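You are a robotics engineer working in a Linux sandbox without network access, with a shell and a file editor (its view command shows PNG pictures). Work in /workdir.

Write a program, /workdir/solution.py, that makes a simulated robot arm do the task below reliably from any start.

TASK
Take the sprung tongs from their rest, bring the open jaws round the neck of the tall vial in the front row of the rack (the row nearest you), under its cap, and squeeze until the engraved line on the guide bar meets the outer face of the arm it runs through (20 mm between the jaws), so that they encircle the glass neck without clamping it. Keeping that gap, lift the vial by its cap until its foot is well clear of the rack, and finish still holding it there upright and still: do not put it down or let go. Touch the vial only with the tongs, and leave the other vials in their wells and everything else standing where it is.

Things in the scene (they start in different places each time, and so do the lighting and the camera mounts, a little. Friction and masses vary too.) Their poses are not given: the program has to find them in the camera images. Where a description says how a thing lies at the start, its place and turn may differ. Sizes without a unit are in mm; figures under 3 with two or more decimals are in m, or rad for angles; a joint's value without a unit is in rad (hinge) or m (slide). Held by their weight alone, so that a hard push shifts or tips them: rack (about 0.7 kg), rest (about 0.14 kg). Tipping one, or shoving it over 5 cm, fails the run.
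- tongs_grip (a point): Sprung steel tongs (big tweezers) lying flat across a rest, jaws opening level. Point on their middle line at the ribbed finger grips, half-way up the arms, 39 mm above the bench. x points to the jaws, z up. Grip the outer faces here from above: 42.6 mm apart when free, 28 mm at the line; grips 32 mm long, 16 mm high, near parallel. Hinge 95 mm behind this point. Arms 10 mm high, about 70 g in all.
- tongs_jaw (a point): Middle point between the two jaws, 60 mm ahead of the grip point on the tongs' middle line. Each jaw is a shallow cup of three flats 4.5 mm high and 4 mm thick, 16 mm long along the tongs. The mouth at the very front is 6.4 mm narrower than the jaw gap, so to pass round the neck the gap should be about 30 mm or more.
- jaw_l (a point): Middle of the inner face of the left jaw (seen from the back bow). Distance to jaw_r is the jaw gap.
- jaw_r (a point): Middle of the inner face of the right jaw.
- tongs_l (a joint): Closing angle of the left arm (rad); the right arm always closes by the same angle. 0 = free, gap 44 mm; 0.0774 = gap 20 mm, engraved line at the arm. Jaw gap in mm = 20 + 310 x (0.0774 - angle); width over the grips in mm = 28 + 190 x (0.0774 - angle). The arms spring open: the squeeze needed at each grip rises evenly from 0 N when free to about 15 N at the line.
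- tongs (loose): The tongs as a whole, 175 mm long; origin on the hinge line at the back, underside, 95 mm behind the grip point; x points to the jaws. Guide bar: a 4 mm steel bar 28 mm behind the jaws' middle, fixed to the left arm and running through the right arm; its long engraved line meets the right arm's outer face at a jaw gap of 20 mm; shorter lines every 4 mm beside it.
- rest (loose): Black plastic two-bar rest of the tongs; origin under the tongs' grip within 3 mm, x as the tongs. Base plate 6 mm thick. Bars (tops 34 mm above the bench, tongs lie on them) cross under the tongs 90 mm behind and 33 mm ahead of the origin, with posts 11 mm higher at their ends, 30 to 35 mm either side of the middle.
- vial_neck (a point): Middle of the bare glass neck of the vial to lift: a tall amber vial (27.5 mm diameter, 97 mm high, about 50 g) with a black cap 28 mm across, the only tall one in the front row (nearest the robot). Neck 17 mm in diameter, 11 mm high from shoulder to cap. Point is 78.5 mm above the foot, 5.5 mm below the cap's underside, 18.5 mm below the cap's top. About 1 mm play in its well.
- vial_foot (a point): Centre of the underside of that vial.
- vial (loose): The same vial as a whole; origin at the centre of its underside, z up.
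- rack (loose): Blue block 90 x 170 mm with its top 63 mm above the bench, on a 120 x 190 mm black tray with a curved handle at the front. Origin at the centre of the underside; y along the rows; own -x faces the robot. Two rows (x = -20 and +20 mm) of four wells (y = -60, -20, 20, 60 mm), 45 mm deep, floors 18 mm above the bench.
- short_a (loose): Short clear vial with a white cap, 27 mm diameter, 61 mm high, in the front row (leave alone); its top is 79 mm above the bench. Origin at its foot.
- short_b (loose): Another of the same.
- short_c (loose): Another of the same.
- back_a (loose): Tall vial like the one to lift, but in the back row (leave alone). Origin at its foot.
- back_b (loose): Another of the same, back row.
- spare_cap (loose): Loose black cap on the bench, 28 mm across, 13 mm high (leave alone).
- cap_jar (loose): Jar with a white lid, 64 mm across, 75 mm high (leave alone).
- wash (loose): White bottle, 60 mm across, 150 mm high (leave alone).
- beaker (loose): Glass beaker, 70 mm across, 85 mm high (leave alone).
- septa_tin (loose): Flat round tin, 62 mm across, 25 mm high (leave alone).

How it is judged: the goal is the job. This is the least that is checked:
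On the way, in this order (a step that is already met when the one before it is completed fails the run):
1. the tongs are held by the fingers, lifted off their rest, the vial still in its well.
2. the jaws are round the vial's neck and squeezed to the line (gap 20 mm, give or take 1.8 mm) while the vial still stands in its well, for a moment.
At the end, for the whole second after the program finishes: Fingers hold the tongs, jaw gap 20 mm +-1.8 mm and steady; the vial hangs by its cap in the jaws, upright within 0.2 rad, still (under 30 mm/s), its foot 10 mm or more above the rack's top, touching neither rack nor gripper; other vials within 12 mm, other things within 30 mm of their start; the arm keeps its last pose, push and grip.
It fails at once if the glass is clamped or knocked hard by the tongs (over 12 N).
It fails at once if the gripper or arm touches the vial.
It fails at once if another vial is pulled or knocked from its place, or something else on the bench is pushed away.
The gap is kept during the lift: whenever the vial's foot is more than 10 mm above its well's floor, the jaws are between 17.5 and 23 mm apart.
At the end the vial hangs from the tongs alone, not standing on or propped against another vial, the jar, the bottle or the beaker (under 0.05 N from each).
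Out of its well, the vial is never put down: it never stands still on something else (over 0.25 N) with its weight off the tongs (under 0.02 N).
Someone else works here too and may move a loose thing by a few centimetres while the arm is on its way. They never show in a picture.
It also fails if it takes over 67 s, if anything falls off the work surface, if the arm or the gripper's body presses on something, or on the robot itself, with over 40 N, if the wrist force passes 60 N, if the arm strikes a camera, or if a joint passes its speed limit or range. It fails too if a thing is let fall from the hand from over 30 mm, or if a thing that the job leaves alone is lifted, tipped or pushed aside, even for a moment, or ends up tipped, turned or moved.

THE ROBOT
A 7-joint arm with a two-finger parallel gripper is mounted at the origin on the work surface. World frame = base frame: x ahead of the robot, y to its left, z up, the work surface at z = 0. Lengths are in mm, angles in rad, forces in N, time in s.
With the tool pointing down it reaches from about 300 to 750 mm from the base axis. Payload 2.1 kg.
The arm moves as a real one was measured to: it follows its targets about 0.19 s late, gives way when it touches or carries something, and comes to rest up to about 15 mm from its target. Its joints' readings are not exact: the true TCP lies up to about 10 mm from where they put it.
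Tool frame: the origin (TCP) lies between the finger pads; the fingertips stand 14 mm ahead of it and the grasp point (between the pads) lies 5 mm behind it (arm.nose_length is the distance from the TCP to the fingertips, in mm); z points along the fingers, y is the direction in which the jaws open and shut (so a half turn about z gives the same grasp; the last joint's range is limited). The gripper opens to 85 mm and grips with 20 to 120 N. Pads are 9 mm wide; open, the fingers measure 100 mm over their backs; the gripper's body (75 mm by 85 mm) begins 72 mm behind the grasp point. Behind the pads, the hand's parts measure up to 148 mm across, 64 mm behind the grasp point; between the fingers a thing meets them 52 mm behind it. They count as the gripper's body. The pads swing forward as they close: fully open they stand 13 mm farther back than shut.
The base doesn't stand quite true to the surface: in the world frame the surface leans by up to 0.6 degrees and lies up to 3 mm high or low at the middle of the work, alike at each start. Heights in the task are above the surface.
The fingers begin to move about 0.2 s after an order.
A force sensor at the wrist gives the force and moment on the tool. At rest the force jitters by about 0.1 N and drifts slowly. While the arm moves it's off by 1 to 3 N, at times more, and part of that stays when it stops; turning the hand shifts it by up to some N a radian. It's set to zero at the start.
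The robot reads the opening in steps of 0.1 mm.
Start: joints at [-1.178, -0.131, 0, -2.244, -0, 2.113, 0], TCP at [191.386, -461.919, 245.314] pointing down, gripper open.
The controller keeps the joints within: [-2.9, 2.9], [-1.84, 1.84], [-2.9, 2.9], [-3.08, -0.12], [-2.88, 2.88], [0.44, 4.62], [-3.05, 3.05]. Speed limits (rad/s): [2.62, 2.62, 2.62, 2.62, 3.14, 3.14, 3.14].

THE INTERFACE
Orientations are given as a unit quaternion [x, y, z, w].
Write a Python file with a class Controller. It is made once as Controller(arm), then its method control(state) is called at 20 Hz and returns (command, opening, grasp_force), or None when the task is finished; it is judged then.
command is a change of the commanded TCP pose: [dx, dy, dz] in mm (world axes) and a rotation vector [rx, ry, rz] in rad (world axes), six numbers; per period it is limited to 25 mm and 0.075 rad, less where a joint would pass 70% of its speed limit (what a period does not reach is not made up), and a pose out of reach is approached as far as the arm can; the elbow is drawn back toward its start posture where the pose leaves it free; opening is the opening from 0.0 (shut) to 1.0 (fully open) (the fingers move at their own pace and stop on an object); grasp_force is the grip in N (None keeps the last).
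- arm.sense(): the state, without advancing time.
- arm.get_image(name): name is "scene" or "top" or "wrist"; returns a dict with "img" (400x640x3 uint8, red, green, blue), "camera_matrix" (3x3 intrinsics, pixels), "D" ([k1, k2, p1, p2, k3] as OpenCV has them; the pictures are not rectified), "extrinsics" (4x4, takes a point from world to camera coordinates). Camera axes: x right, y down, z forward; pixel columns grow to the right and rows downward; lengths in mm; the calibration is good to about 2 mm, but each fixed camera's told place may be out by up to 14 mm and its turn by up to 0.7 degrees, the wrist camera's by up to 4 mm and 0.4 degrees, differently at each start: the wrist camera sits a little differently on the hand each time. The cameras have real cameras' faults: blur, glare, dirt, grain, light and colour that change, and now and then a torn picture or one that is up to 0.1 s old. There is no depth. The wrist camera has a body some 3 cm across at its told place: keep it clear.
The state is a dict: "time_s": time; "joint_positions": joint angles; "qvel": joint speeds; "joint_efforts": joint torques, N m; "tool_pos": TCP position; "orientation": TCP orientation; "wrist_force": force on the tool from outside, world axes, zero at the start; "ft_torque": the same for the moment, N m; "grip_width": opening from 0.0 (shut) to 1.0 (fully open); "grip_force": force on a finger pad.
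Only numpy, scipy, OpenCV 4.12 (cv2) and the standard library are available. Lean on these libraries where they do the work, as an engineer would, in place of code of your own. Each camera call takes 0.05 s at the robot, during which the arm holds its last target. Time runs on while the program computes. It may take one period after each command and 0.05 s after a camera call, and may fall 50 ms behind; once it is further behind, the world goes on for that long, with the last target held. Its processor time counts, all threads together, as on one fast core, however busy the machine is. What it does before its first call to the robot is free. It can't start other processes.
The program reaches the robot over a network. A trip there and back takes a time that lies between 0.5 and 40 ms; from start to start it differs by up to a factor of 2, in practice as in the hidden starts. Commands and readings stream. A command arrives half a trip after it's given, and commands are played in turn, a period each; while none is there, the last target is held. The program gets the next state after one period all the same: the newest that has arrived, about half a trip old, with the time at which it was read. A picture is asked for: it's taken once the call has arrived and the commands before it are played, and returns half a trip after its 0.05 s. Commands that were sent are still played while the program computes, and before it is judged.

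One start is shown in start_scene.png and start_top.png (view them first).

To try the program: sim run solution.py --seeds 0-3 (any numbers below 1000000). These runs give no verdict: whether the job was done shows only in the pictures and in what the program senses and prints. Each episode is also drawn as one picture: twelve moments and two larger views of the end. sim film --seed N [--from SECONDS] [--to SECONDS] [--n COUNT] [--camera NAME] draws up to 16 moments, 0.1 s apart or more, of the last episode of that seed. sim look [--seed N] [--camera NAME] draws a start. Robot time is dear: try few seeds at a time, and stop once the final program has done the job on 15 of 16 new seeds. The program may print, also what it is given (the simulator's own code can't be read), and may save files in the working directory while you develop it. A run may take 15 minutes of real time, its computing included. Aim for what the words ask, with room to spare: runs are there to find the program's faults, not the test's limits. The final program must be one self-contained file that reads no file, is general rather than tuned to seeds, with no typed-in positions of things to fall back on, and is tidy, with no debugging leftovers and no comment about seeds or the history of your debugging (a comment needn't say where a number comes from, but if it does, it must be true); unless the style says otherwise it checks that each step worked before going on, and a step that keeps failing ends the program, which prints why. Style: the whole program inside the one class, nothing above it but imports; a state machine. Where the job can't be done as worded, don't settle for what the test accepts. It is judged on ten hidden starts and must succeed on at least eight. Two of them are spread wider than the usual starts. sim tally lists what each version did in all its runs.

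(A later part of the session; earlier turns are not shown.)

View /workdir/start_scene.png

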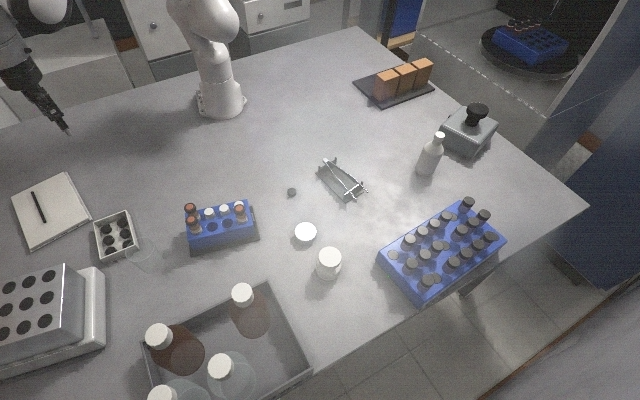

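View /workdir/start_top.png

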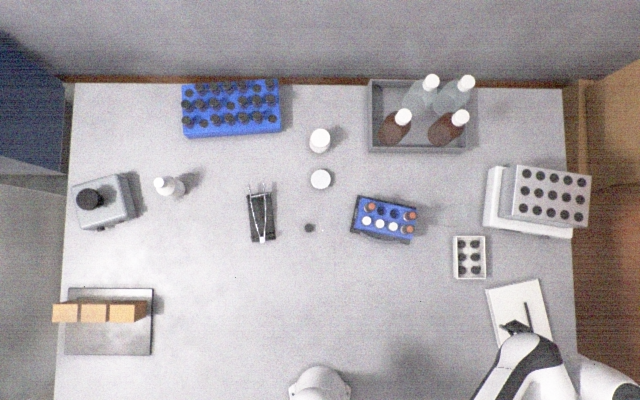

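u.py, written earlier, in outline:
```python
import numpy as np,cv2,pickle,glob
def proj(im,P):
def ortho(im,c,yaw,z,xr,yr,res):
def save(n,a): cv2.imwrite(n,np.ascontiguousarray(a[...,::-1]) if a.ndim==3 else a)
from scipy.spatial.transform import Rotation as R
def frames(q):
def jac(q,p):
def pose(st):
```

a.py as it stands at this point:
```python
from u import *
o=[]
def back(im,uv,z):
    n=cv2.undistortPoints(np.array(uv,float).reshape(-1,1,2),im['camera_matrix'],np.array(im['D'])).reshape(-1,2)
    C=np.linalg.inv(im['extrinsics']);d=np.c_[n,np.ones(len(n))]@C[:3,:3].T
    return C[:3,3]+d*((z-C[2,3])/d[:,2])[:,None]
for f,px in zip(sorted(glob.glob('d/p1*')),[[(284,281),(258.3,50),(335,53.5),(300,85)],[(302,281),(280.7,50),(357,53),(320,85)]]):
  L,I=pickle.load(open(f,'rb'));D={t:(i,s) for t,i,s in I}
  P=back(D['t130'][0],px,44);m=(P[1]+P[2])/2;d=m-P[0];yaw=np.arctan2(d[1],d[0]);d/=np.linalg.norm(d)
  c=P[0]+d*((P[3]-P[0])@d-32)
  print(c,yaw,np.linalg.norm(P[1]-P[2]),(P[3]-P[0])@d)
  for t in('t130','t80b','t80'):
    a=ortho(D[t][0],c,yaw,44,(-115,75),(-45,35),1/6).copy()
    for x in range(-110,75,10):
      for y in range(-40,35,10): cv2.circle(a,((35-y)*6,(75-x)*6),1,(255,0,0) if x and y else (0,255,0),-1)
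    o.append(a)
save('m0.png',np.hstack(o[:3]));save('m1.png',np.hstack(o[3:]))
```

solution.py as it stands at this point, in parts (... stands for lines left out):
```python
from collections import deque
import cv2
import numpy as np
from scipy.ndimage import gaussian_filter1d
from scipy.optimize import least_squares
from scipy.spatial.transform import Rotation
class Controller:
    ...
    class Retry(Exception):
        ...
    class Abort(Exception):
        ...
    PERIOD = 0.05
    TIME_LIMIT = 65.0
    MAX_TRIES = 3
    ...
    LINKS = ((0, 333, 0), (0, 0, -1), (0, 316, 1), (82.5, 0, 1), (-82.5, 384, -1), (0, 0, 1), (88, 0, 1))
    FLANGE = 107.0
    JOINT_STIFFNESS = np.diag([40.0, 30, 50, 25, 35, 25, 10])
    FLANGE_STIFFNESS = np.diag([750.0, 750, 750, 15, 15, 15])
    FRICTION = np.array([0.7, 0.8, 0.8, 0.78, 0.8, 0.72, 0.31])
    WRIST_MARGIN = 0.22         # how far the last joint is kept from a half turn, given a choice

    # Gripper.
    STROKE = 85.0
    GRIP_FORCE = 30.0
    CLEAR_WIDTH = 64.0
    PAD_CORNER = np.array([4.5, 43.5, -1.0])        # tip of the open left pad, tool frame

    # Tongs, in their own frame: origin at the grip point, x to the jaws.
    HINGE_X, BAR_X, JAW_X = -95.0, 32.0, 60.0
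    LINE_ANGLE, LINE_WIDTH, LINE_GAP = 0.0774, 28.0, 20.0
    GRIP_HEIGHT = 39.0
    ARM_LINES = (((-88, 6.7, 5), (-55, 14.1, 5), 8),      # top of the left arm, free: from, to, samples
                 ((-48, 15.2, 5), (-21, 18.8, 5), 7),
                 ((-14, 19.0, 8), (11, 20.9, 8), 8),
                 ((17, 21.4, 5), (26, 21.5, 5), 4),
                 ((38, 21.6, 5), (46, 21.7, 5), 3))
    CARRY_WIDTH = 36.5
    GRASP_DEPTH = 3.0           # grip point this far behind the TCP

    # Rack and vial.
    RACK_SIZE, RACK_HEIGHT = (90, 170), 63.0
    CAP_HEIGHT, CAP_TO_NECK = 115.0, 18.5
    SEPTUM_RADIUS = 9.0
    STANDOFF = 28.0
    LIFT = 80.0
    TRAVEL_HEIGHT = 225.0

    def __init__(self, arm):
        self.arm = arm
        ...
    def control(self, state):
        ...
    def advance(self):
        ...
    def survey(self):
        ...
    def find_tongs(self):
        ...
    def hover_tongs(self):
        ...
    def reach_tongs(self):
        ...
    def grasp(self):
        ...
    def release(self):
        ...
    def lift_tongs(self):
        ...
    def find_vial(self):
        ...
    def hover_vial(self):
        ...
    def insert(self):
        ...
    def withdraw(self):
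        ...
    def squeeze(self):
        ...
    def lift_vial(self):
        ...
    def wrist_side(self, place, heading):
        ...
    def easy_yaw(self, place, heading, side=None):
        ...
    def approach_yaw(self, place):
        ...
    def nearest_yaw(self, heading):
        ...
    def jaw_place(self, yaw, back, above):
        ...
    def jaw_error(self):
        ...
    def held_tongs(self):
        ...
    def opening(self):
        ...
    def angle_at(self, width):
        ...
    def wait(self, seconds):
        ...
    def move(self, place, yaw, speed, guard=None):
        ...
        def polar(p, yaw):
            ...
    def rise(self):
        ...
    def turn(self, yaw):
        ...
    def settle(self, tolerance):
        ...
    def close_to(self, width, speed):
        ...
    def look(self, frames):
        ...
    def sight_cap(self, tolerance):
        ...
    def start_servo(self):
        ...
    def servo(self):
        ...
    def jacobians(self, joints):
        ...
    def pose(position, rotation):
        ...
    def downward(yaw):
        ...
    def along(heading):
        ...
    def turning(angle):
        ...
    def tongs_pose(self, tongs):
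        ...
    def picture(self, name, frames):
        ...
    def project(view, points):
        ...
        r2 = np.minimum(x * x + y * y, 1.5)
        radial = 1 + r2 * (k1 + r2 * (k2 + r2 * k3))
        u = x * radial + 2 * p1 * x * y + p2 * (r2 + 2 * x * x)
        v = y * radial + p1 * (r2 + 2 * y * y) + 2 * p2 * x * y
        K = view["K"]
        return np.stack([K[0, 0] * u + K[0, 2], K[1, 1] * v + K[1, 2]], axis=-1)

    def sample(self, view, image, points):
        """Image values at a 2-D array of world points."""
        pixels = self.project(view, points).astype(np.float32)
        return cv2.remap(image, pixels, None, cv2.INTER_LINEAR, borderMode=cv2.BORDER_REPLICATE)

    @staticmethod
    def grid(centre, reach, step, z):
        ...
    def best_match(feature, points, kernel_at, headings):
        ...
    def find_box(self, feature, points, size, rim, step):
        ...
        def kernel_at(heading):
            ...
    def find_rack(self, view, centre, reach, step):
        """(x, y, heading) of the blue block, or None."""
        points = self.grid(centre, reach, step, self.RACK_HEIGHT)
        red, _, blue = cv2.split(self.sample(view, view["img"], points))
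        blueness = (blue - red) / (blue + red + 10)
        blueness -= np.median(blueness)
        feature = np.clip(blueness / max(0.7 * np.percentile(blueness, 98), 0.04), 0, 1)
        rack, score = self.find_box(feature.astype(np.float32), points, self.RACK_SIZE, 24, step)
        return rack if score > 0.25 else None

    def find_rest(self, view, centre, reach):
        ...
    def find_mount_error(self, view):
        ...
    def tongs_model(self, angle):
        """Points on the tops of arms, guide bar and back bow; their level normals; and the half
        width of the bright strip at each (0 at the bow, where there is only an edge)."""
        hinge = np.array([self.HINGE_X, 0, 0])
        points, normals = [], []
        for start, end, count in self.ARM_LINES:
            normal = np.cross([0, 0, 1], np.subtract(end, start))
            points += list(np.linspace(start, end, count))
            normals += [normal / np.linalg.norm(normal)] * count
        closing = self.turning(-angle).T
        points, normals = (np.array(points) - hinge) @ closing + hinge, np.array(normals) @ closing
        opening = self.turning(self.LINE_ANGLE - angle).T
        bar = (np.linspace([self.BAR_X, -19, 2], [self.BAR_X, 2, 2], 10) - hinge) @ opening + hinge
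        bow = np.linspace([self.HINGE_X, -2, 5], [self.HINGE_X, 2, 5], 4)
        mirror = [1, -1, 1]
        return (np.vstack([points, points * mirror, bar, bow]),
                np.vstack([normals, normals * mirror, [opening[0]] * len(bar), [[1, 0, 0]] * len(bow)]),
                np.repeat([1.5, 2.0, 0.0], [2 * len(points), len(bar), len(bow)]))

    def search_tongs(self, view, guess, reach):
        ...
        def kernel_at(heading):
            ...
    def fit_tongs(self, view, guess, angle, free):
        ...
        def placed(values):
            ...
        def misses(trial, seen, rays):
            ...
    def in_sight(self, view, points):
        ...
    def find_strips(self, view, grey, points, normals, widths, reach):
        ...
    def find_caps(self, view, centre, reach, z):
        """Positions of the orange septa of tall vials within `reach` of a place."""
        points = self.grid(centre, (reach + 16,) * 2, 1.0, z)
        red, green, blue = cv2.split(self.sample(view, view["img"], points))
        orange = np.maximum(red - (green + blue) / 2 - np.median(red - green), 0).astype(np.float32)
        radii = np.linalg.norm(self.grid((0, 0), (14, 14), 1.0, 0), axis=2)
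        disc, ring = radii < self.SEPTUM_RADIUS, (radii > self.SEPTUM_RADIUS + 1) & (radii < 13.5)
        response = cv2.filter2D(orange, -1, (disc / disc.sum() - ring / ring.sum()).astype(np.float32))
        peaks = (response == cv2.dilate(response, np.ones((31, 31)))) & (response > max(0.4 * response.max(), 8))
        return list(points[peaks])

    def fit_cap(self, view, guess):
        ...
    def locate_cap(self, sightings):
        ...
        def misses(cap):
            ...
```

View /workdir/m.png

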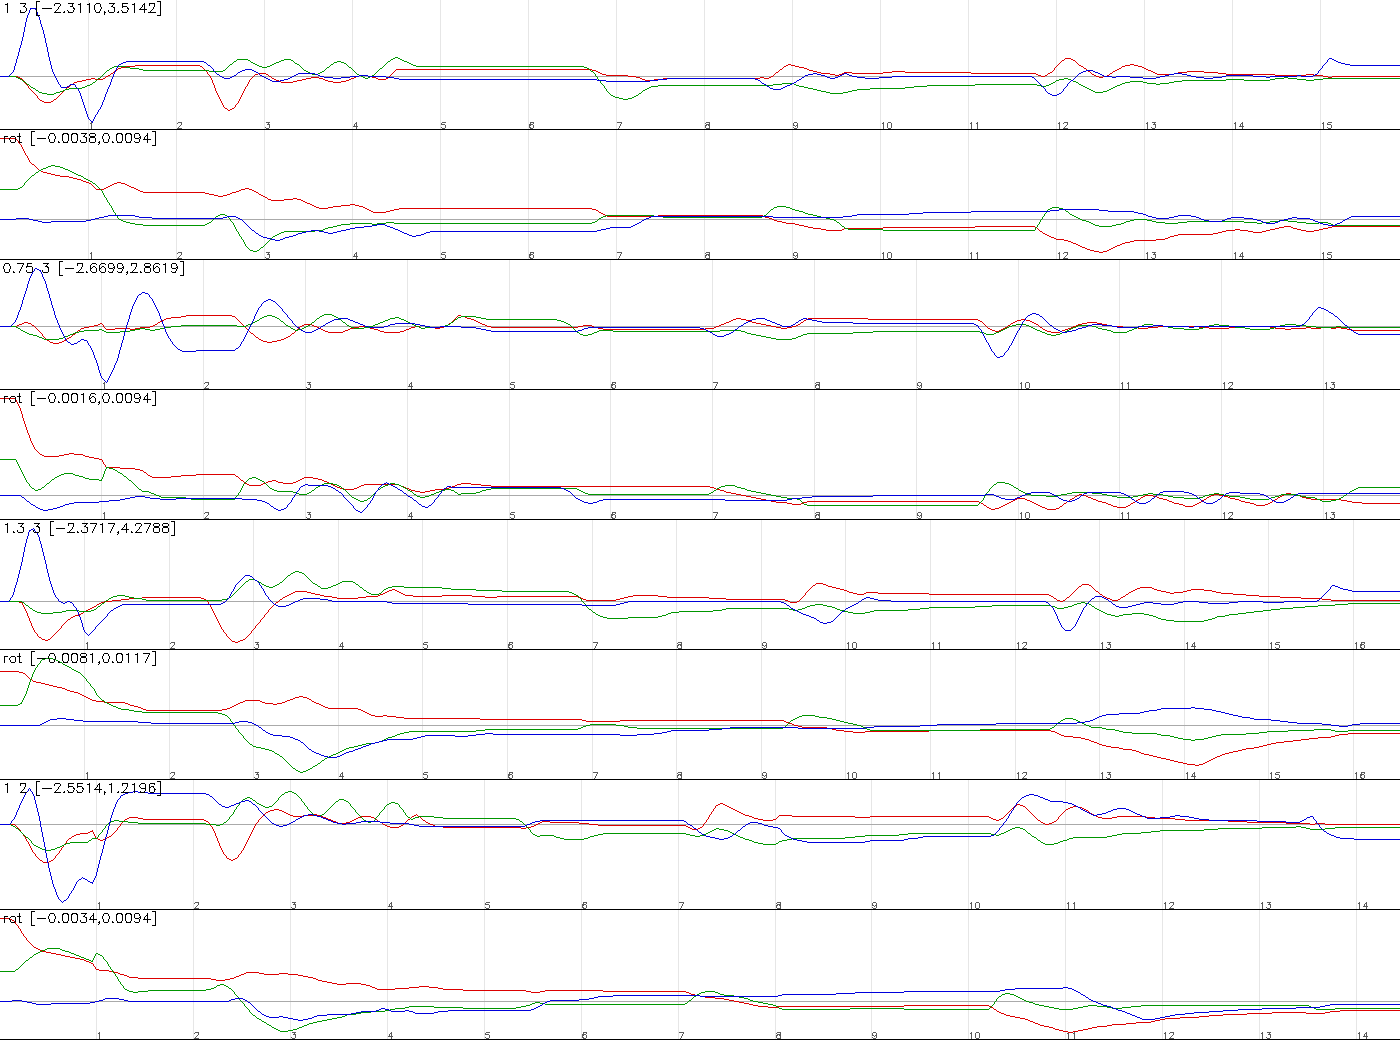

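```bash
cd /workdir; cat > a.py <<'E'
from u import *
import solution,time
class A:
    def get_image(s,n): return s.im
a=A();o=[]
def setv(c,im,st,name='wrist'):
    a.im=im;c.now=st;c.tool=pose(st);return c.picture(name,1)
for f in sorted(glob.glob('d/p1*')):
  L,I=pickle.load(open(f,'rb'));D={t:(i,s) for t,i,s in I};c=solution.Controller(a)
  v=setv(c,*D['top'],'top');t0=time.process_time()
  c.rack=c.find_rack(v,np.array([530.,0]),(240,460),4.);rest=c.find_rest(v,np.array([530.,0]),(240,460));print(c.rack,rest,time.process_time()-t0)
  g=np.r_[rest[:2]+28*c.along(rest[2])[:2],39,rest[2]]
  v=setv(c,*D['t230']);print('mount',c.find_mount_error(v));t0=time.process_time();g=c.search_tongs(v,g,90);print(g,time.process_time()-t0)
  Rz=[]
  for t in('t230','t130','t80b','t80'):
    v=setv(c,*D[t]);t0=time.process_time();r=c.fit_tongs(v,g,0,'xyzh');P,N,seen,res,S,good,n=c.debug;print(t,r,good,n,np.median(S),time.process_time()-t0)
    e=np.full(len(P),np.nan);e[seen]=res;Rz.append(e)
  print(np.nanmean(Rz[1:],0).round(2)[:60].reshape(2,30),np.nanmean(Rz[1:],0)[60:].round(2))
  S=[]
  for t in('r200','r150'):
    v=setv(c,*D[t]);t0=time.process_time();print(c.find_rack(v,c.rack[:2],(170,200),3.),time.process_time()-t0);cs=c.find_caps(v,c.rack[:2],110,115.);print(np.array(cs))
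    for k in cs:
      s=c.fit_cap(v,k)
      if s: print(s[0]+s[1]*(s[0][2]-115),s[2]*(s[0][2]-115))
im=pickle.load(open(sorted(glob.glob('d/p0*'))[0],'rb'))['wrist'];M=[]
for i in range(8,32):
  im['img']=cv2.imread(f'pics/look_{i}.png')[...,::-1].copy();M.append(c.find_mount_error(setv(c,im,D['top'][1])))
M=np.array(M);print(M[:,:2].T,M.mean(0))
E
python3 a.py
```

```text
[570.   292.    -0.24] [ 518.  -176.    -0.3] 0.117005578
mount [-1.25  1.25  0.  ]
[ 534.749 -204.275   39.      -0.325] 0.1223999360000001
t230 [ 534.63  -204.244   38.987   -0.325    0.   ] 64 74 51.185326 0.03153505699999992
t130 [ 536.121 -200.7     40.09    -0.322    0.   ] 65 74 69.20905 0.03795555100000003
t80b None 31 74 13.545282 0.047542405000000176
t80 [ 536.297 -199.392   40.511   -0.321    0.   ] 50 54 50.81955 0.04657484000000012
[[ 0.08  0.18  0.17  0.16  0.15  0.09  0.04 -0.02 -0.11 -0.12 -0.16 -0.19 -0.35 -0.4  -0.35  0.16  0.21  0.21  0.21  0.16  0.06  0.06  0.11  0.01  0.06  0.01
  -0.04  0.01 -0.14 -0.14]
 [ 1.07  1.08  0.99  0.75  0.55  0.36  0.17  0.08 -0.07 -0.17 -0.16 -0.22 -0.3  -0.4  -0.45  0.24  0.3   0.3   0.3   0.3   0.2   0.15  0.1   0.1  -0.05  0.
  -0.05 -0.   -0.05 -0.05]] [ 0.12  0.12  0.12 -0.01  0.03 -0.03 -0.03 -0.1  -0.06 -0.12  0.64  0.54  0.49  0.45]
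[564.   289.    -0.24] 0.05223987500000016
[[560. 354. 115.]
 [569. 226. 115.]
 [599. 344. 115.]
 [656. 418. 115.]]
[559.986 353.809 115.   ] 9.100042488013004
[569.221 225.594 115.   ] 9.282027018202184
[599.294 343.936 115.   ] 9.054094020305754
[564.   289.    -0.24] 0.05213438399999992
[[559. 355. 115.]
 [569. 227. 115.]
 [610. 418. 115.]]
[558.917 355.315 115.   ] 9.117546962618066
[568.459 226.552 115.   ] 9.328096612065039
[ 410.  -116.     0.3] [458.   260.     0.36] 0.11606260899999987
mount [-1.  -2.5  0. ]
[494.205 244.864  39.      0.285] 0.12454837200000002
t230 [493.74  244.206  39.202   0.277   0.   ] 55 74 57.62426 0.035768992000000166
t130 [492.529 247.441  39.773   0.283   0.   ] 65 74 65.44896 0.034762396000000084
t80b [491.892 248.658  40.43    0.284   0.   ] 67 70 65.13596 0.04059074699999998
t80 [491.846 248.054  39.876   0.283   0.   ] 49 52 71.80116 0.03724096599999993
[[ 0.57  0.42  0.43  0.28  0.18  0.08 -0.02 -0.22 -0.06 -0.1  -0.16 -0.2  -0.23 -0.26 -0.39  0.34  0.34  0.31  0.28  0.28  0.18  0.18  0.14 -0.09 -0.02 -0.02
  -0.06 -0.02 -0.02 -0.12]
 [ 0.43  0.38  0.28  0.23  0.08  0.03 -0.07 -0.07 -0.07 -0.1  -0.17 -0.21 -0.27 -0.34 -0.37  0.18  0.19  0.19  0.19  0.16  0.16  0.15  0.12 -0.01 -0.08 -0.01
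  -0.05 -0.05 -0.05 -0.08]] [ 0.02  0.02  0.05 -0.05  0.02 -0.01 -0.01 -0.01 -0.01 -0.01  0.94  0.94  0.94  0.94]
[ 515.  -248.     0.9] 0.053388962999999956
[[ 407. -165.  115.]
 [ 425.  -77.  115.]]
[ 407.151 -165.139  115.   ] 9.193999270198622
[424.509 -76.805 115.   ] 8.974163498929524
[ 512.  -203.     0.9] 0.054396715000000206
[[ 408. -164.  115.]
 [ 425.  -75.  115.]]
[ 407.953 -163.51   115.   ] 9.206762371693475
[425.071 -74.926 115.   ] 8.982562534906032
[[-0.5  -1.25  1.25  0.25 -0.5   0.5  -2.    2.5  -2.25  0.5   0.25  2.    0.25 -1.    4.5  -0.75 -2.5   2.5   4.25 -2.5   0.    3.25  1.    5.5 ]
 [-1.5   2.25 -1.25  1.75  1.   -4.5  -1.   -1.25  0.   -1.75 -0.25  0.25  1.5  -0.5  -2.5  -2.5  -1.    3.5  -0.5  -0.25  1.    3.25 -1.    0.75]] [ 0.635 -0.188  0.   ]
```

```bash
cd /workdir; python3 - <<'E'
s=open('solution.py').read()
s=s.replace("(((-88, 6.7, 5), (-55, 14.1, 5), 8)","(((-88, 7.05, 5), (-55, 14.0, 5), 8)").replace("((-48, 15.2, 5), (-21, 18.8, 5), 7)","((-48, 15.05, 5), (-21, 18.3, 5), 7)").replace("((-14, 19.0, 8), (11, 20.9, 8), 8)","((-14, 19.15, 8), (11, 20.9, 8), 8)").replace("((17, 21.4, 5), (26, 21.5, 5), 4)","((17, 21.25, 5), (26, 21.35, 5), 4)").replace("((38, 21.6, 5), (46, 21.7, 5), 3)","((38, 21.42, 5), (46, 21.48, 5), 3)")
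s=s.replace("np.linspace([self.HINGE_X, -2, 5], [self.HINGE_X, 2, 5], 4)","np.linspace([self.BOW_X, -2, 5], [self.BOW_X, 2, 5], 4)").replace("HINGE_X, BAR_X, JAW_X = -95.0, 32.0, 60.0","HINGE_X, BOW_X, BAR_X, JAW_X = -95.0, -94.3, 32.0, 60.0")
s=s.replace("borderMode=cv2.BORDER_REPLICATE","borderMode=border").replace("def sample(self, view, image, points):","def sample(self, view, image, points, border=cv2.BORDER_REPLICATE):")
s=s.replace('cv2.split(self.sample(view, view["img"], points))','cv2.split(self.sample(view, view["img"], points, cv2.BORDER_CONSTANT))')
s=s.replace("[4.5, 43.5, -1.0]","[4.5, 43.5, -1.0]").replace("SEPTUM_RADIUS = 9.0","SEPTUM_RADIUS = 9.1")
open('solution.py','w').write(s)
E
cat > devtail.py <<'E'

import pickle,time,traceback
np.set_printoptions(precision=2,suppress=True,linewidth=170)
Base=Controller
class Controller(Base):
    def __init__(s,arm):
        super().__init__(arm);s.log=[];s.views=[];s.last=None
    def picture(s,n,k):
        v=super().picture(n,k);w=dict(v);w['img']=np.rint(v['img']).astype(np.uint8)
        s.views.append(dict(view=w,state=s.state,now=s.now,tool=s.tool,tongs=s.tongs,held=s.held,cap=s.cap,rack=s.rack,name=n,mount=s.mount_error));return v
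    def fit_tongs(s,*a):
        r=super().fit_tongs(*a);d=getattr(s,'debug',None)
        print('  tongs',a[3],r if r is None else (r*[1,1,1,100,100]),'from',a[1][:4]*[1,1,1,100],round(a[2]*100,2),d and d[-2:]);return r
    def locate_cap(s,S):
        r=super().locate_cap(S);e,ray,k=S[-1];old=s.cap;s.cap=r
        print('  cap',r,'zsize %.2f'%(e[2]-s.SEPTUM_RADIUS/k),'jawerr',s.jaw_error());s.cap=old;return r
    def control(s,st):
        try: r=super().control(st)
        except Exception: traceback.print_exc();r=None
        if s.state!=s.last:
            print('%.1f'%st['time_s'],s.state,'w %.2f/%.2f F %.1f q7 %.3f'%(s.opening(),s.width,st['grip_force'],st['joint_positions'][6]),st['wrist_force']);s.last=s.state
        s.log.append((st,s.state,s.ref.copy(),s.expected.copy(),s.bias.copy(),s.width))
        if r is None: pickle.dump((s.log,s.views),open('d/r_%d_%d.pkl'%(time.time()*1000,s.views[0]['view']['to_world'][0,3]*100),'wb'))
        return r
E
cat > go.sh <<'E'
cd /workdir; cat solution.py devtail.py > dev.py; sim run dev.py --seeds $1
E
bash go.sh 1-1
```

```text
seed 1: ran (45.34 s, 0.37 s of it while the program computed)
  peaks (forces smoothed over 0.04 s; joint_speed as a share of its limit): {'wrist_N': 2.66, 'joint_speed': 0.36}
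  printed:
    0.0 survey w 84.98/85.00 F 0.0 q7 -0.000 [0. 0. 0.]
    0.1 find_tongs w 84.98/64.00 F 0.0 q7 0.000 [ 0.04 -0.04  0.05]
    5.2 hover_tongs w 63.95/64.00 F 0.0 q7 -2.905 [-3.01  0.7   0.22]
      tongs xyzh [492.87 245.25  39.43  28.34   0.  ] from [492.96 246.11  39.    28.5 ] 0.0 (np.int64(70), np.int64(74))
      tongs xyzh [492.48 246.04  39.62  28.53   0.  ] from [492.87 246.5   39.43  28.34] 0.0 (np.int64(56), np.int64(58))
    8.9 reach_tongs w 63.95/64.00 F 0.0 q7 -2.874 [-3.26  0.58  0.14]
      tongs xyh [491.83 247.12  39.62  28.12   0.  ] from [492.48 246.04  39.62  28.53] 0.0 (np.int64(38), np.int64(39))
    12.6 grasp w 63.95/62.80 F 0.0 q7 -2.862 [-2.96  0.55  0.27]
      tongs xyha [492.61 245.18  39.62  27.47   3.01] from [491.83 247.12  39.62  28.12] 3.23 (np.int64(24), np.int64(24))
    14.7 lift_tongs w 36.58/36.50 F 5.9 q7 -2.862 [-3.25  0.61  2.29]
      tongs xyha [490.88 246.63  74.92  27.17   3.09] from [490.93 246.81  74.92  27.47] 3.23 (np.int64(22), np.int64(24))
    16.4 find_vial w 36.58/36.50 F 5.9 q7 -2.906 [-3.19  0.61 -0.64]
    23.6 hover_vial w 36.58/36.50 F 5.9 q7 2.409 [-3.09  0.75 -0.66]
      cap [ 403.43 -166.87  116.14] zsize 116.14 jawerr [23.16  3.22 58.86]
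      cap [ 403.89 -165.57  117.01] zsize 115.76 jawerr [-40.88  -9.    35.51]
      cap [ 404.46 -164.6   116.81] zsize 116.00 jawerr [-29.21  -8.07  -0.37]
    29.5 insert w 36.58/36.50 F 5.9 q7 2.374 [-3.17  0.88 -0.7 ]
      cap [ 404.49 -164.59  116.48] zsize 116.03 jawerr [-22.19  -5.24   0.27]
      cap [ 404.37 -164.81  116.26] zsize 116.06 jawerr [-0.12  0.15  0.08]
    34.9 squeeze w 36.58/36.11 F 5.9 q7 2.424 [-3.26  0.58 -0.68]
    38.1 lift_vial w 28.12/27.76 F 14.4 q7 2.426 [-3.29  0.64 -0.62]
    43.9 done w 27.99/27.76 F 14.4 q7 2.426 [-3.15  0.72 -1.34]
seed 1 drawn, picture: /workdir/pics/film_7_1.png
1 run
```

```bash
cd /workdir; cat > show.py <<'E'
from u import *
import sys
f=sorted(glob.glob('d/r_*'))[int(sys.argv[1])];L,V=pickle.load(open(f,'rb'))
o=[]
for v in V[2:]:
    a=v['view']['img'][:330,110:460].copy();cv2.putText(a,'%s %.1f'%(v['state'],v['now']['time_s']),(2,14),0,.5,(255,255,0));o.append(a)
while len(o)%4:o.append(o[0]*0)
save('m0.png',np.vstack([np.hstack(o[i:i+4]) for i in range(0,len(o),4)]))
t=np.array([l[0]['time_s'] for l in L]);P=np.array([l[0]['tool_pos'] for l in L]);E=P-np.array([l[3][:3] for l in L])
rot=np.array([(R.from_quat(l[0]['orientation'])*R.from_euler('xyz',[np.pi,0,l[3][3]]).inv()).as_rotvec() for l in L])
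F=np.array([l[0]['wrist_force'] for l in L])
plot([('z',t,np.clip(P[:,2],0,250)),('err',t,np.clip(E.T,-4,4)),('rot',t,np.clip(rot.T,-.02,.02)),('bias',t,np.array([l[4][:3]*1000 for l in L]).T),('F',t,F.T),('w',t,np.clip([[l[0]['grip_width']*85 for l in L],[l[5] for l in L]],26,44)),('gf',t,[l[0]['grip_force'] for l in L]),('q1 q3',t,np.array([l[0]['joint_positions'][[0,2]] for l in L]).T)],'m1.png',h=140)
E
python3 show.py -1
```

View /workdir/m0.png

View /workdir/m1.png

View /workdir/pics/film_7_1.png

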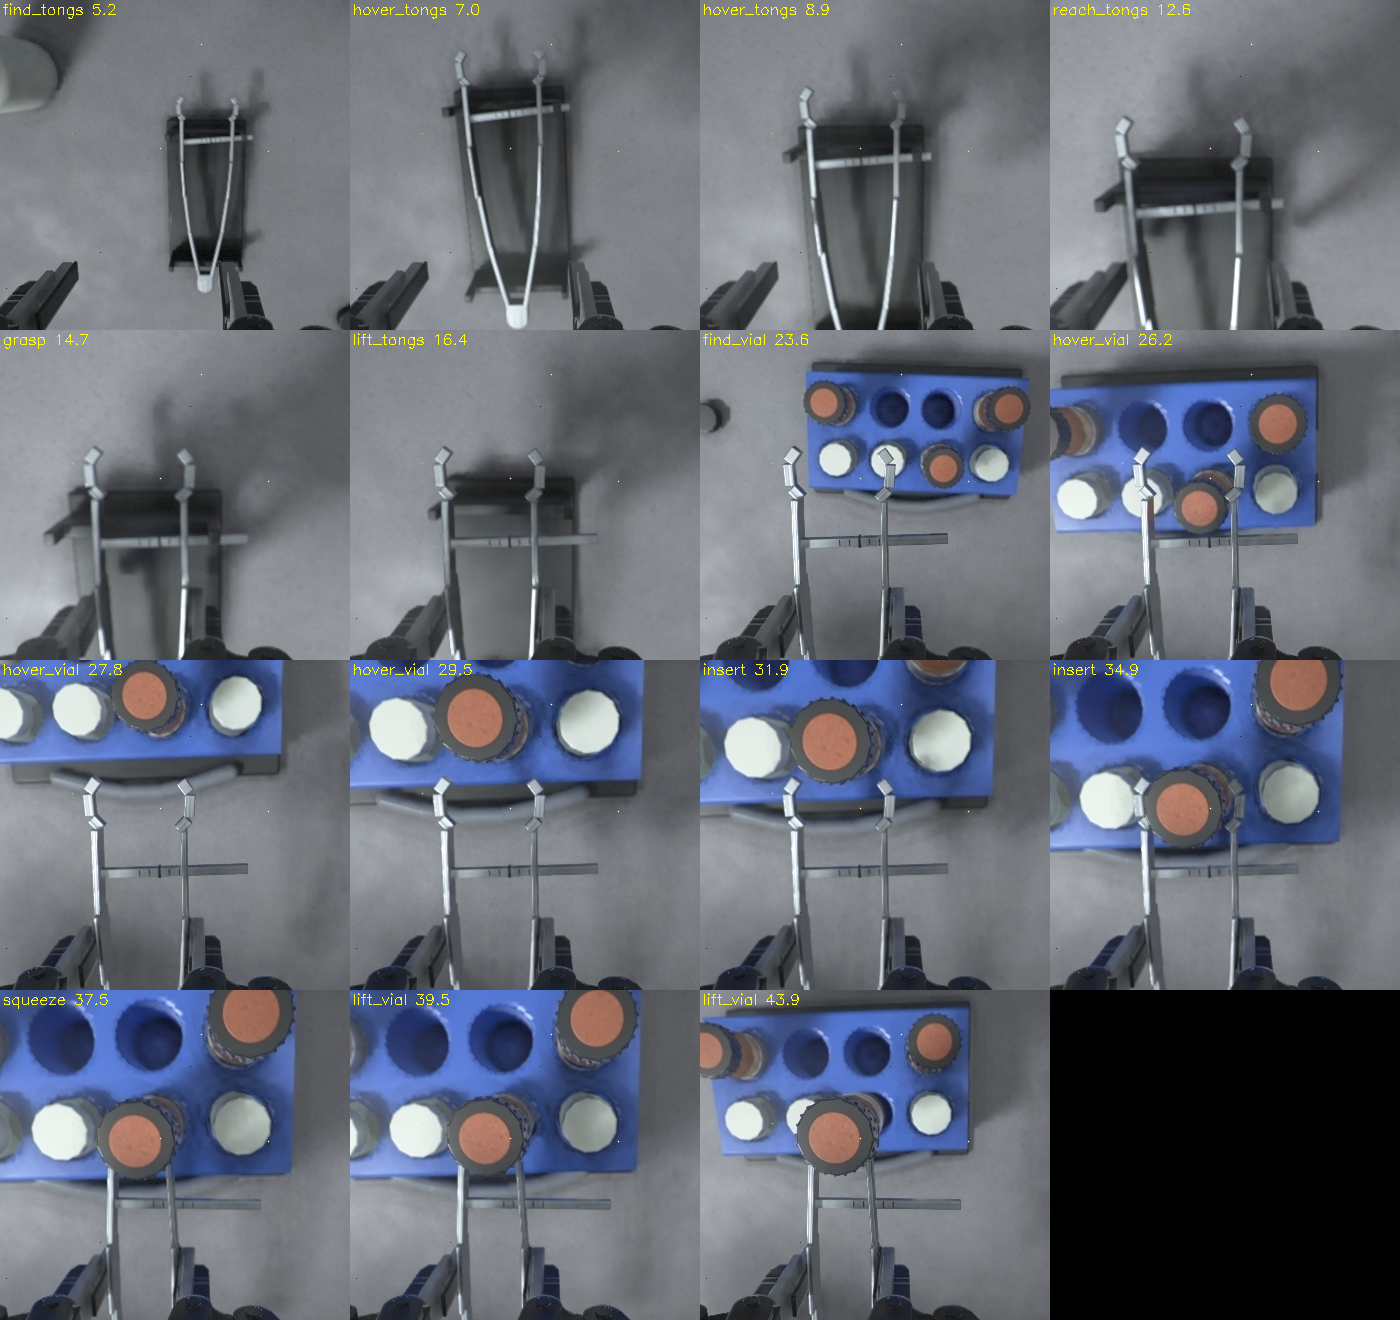

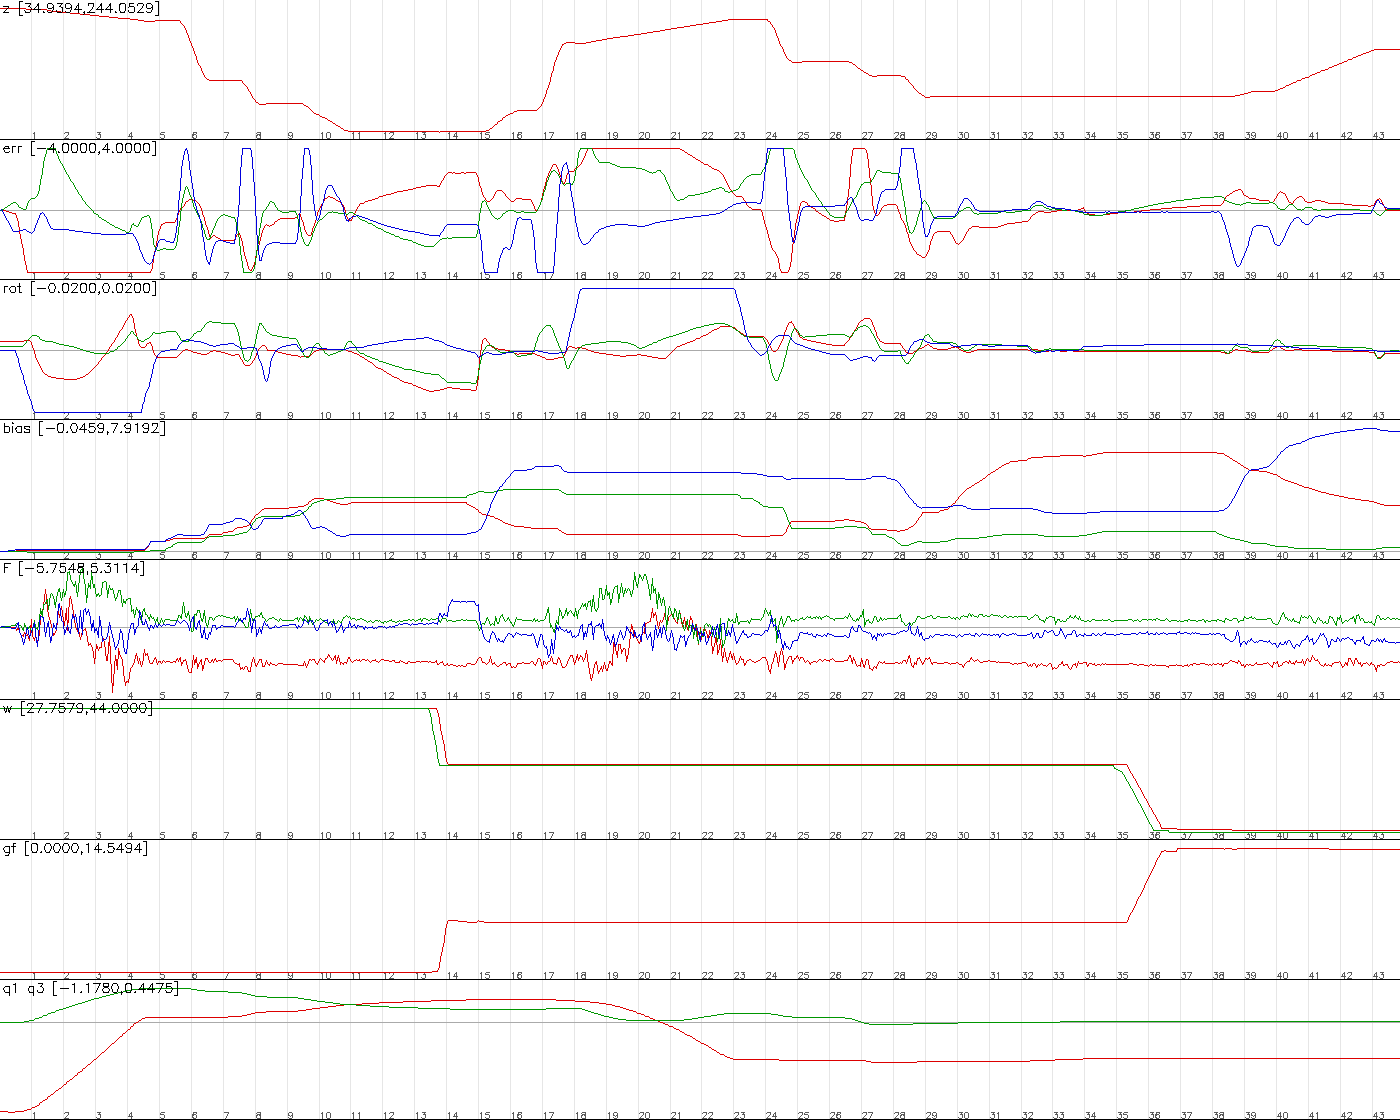

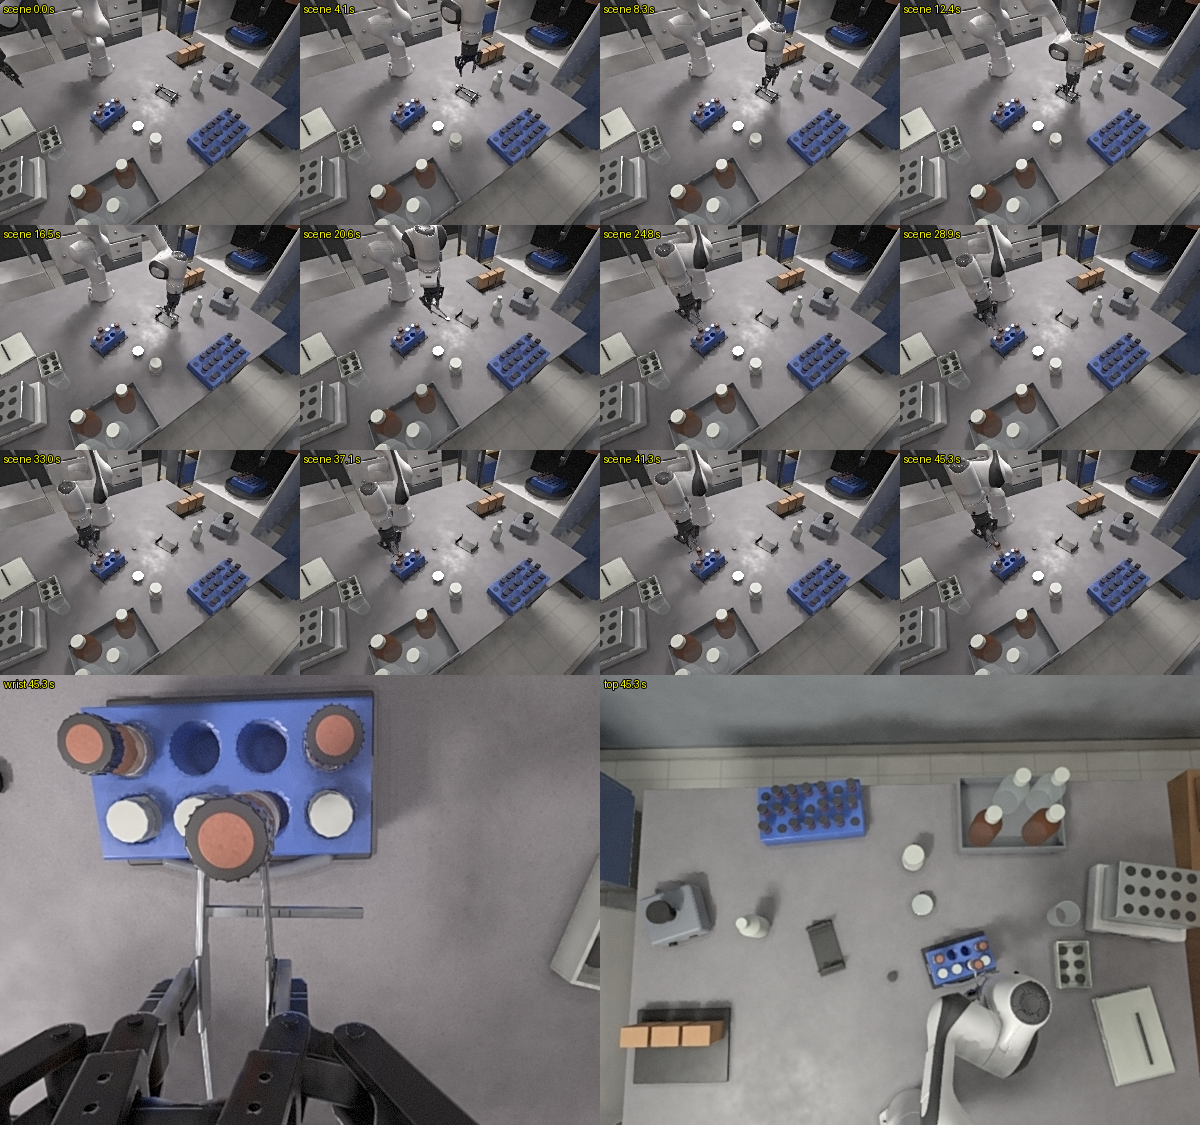

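```bash
cd /workdir; cat > marg.py <<'E'
from u import *
import solution,sys
o=[]
for f in sorted(glob.glob('d/r_*'))[int(sys.argv[1]):]:
  L,V=pickle.load(open(f,'rb'));c=solution.Controller(None);row=[]
  if V[-1]['state']!='lift_vial': print('not lifted');continue
  k=max(i for i,v in enumerate(V) if v['state']=='insert')
  for v in V[k:]:
    w=dict(v['view']);w['img']=w['img'].astype(np.float32);T=w.get('tool',v['tool'])@v['held'];g=T[:3]@[60,0,17,1]
    s=c.fit_cap(w,g)
    if s is None: row.append('None');continue
    p=s[0]+s[1]*c.SEPTUM_RADIUS/s[2];row.append(str((np.linalg.inv(T)@np.r_[p,1]-[60,0,0,0])[:3].round(2)))
  print(*row,'tilt',T[2,:2])
  a=ortho(dict(img=v['view']['img'],extrinsics=w['to_camera'],D=w['D'],camera_matrix=w['K']),T[:2,3],np.arctan2(T[1,0],T[0,0]),T[2,3]+2,(15,78),(-25,18),1/8).copy()
  for y in range(-24,18,2): cv2.circle(a,((18-y)*8,(78-26)*8),1,(255,0,0) if y%10 else (0,255,0),-1)
  o.append(a)
while len(o)%4:o.append(o[0]*0)
save('m.png',np.vstack([np.hstack(o[i:i+4]) for i in range(0,len(o),4)]))
E
python3 marg.py -1; cat > a.py <<'E'
from u import *
L,V=pickle.load(open(sorted(glob.glob('d/r_*'))[-1],'rb'))
save('m0.png',np.vstack([cv2.resize(v['view']['img'][180:240,190:390],None,fx=6,fy=4,interpolation=cv2.INTER_CUBIC) for v in (V[6],V[7],V[-4],V[-3],V[-1])]))
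def ray(v,uv):
    w=v['view'];n=cv2.undistortPoints(np.array([[uv]],float),w['K'],w['D']).ravel();return w['to_world'][:3,3],w['to_world'][:3,:3]@np.r_[n,1]
for z in (20,30,40,50,60,70,80): print(z,[ (e+d*(z-e[2])/d[2])[:2] for e,d in (ray(V[10],(255,138)),ray(V[11],(240,166)),ray(V[8],(305,176)))])
E
python3 a.py;  for s in $(seq 40 75); do sim look --seed $s --camera top >/dev/null; done
```

View /workdir/m.png

View /workdir/m0.png

```text
[-0.08  0.13 18.19] [-0.72 -0.71 18.31] [-0.11 -0.21 15.53] [ 0.08 -0.04 15.25] tilt [-0.007  0.014]
20 [array([ 349.038, -163.262]), array([ 347.598, -160.277]), array([ 347.835, -149.946])]
30 [array([ 350.474, -164.407]), array([ 349.869, -161.63 ]), array([ 349.955, -149.525])]
40 [array([ 351.911, -165.551]), array([ 352.141, -162.982]), array([ 352.076, -149.103])]
50 [array([ 353.348, -166.696]), array([ 354.412, -164.335]), array([ 354.196, -148.681])]
60 [array([ 354.785, -167.841]), array([ 356.683, -165.687]), array([ 356.317, -148.259])]
70 [array([ 356.222, -168.985]), array([ 358.954, -167.04 ]), array([ 358.437, -147.838])]
80 [array([ 357.659, -170.13 ]), array([ 361.226, -168.392]), array([ 360.558, -147.416])]
```

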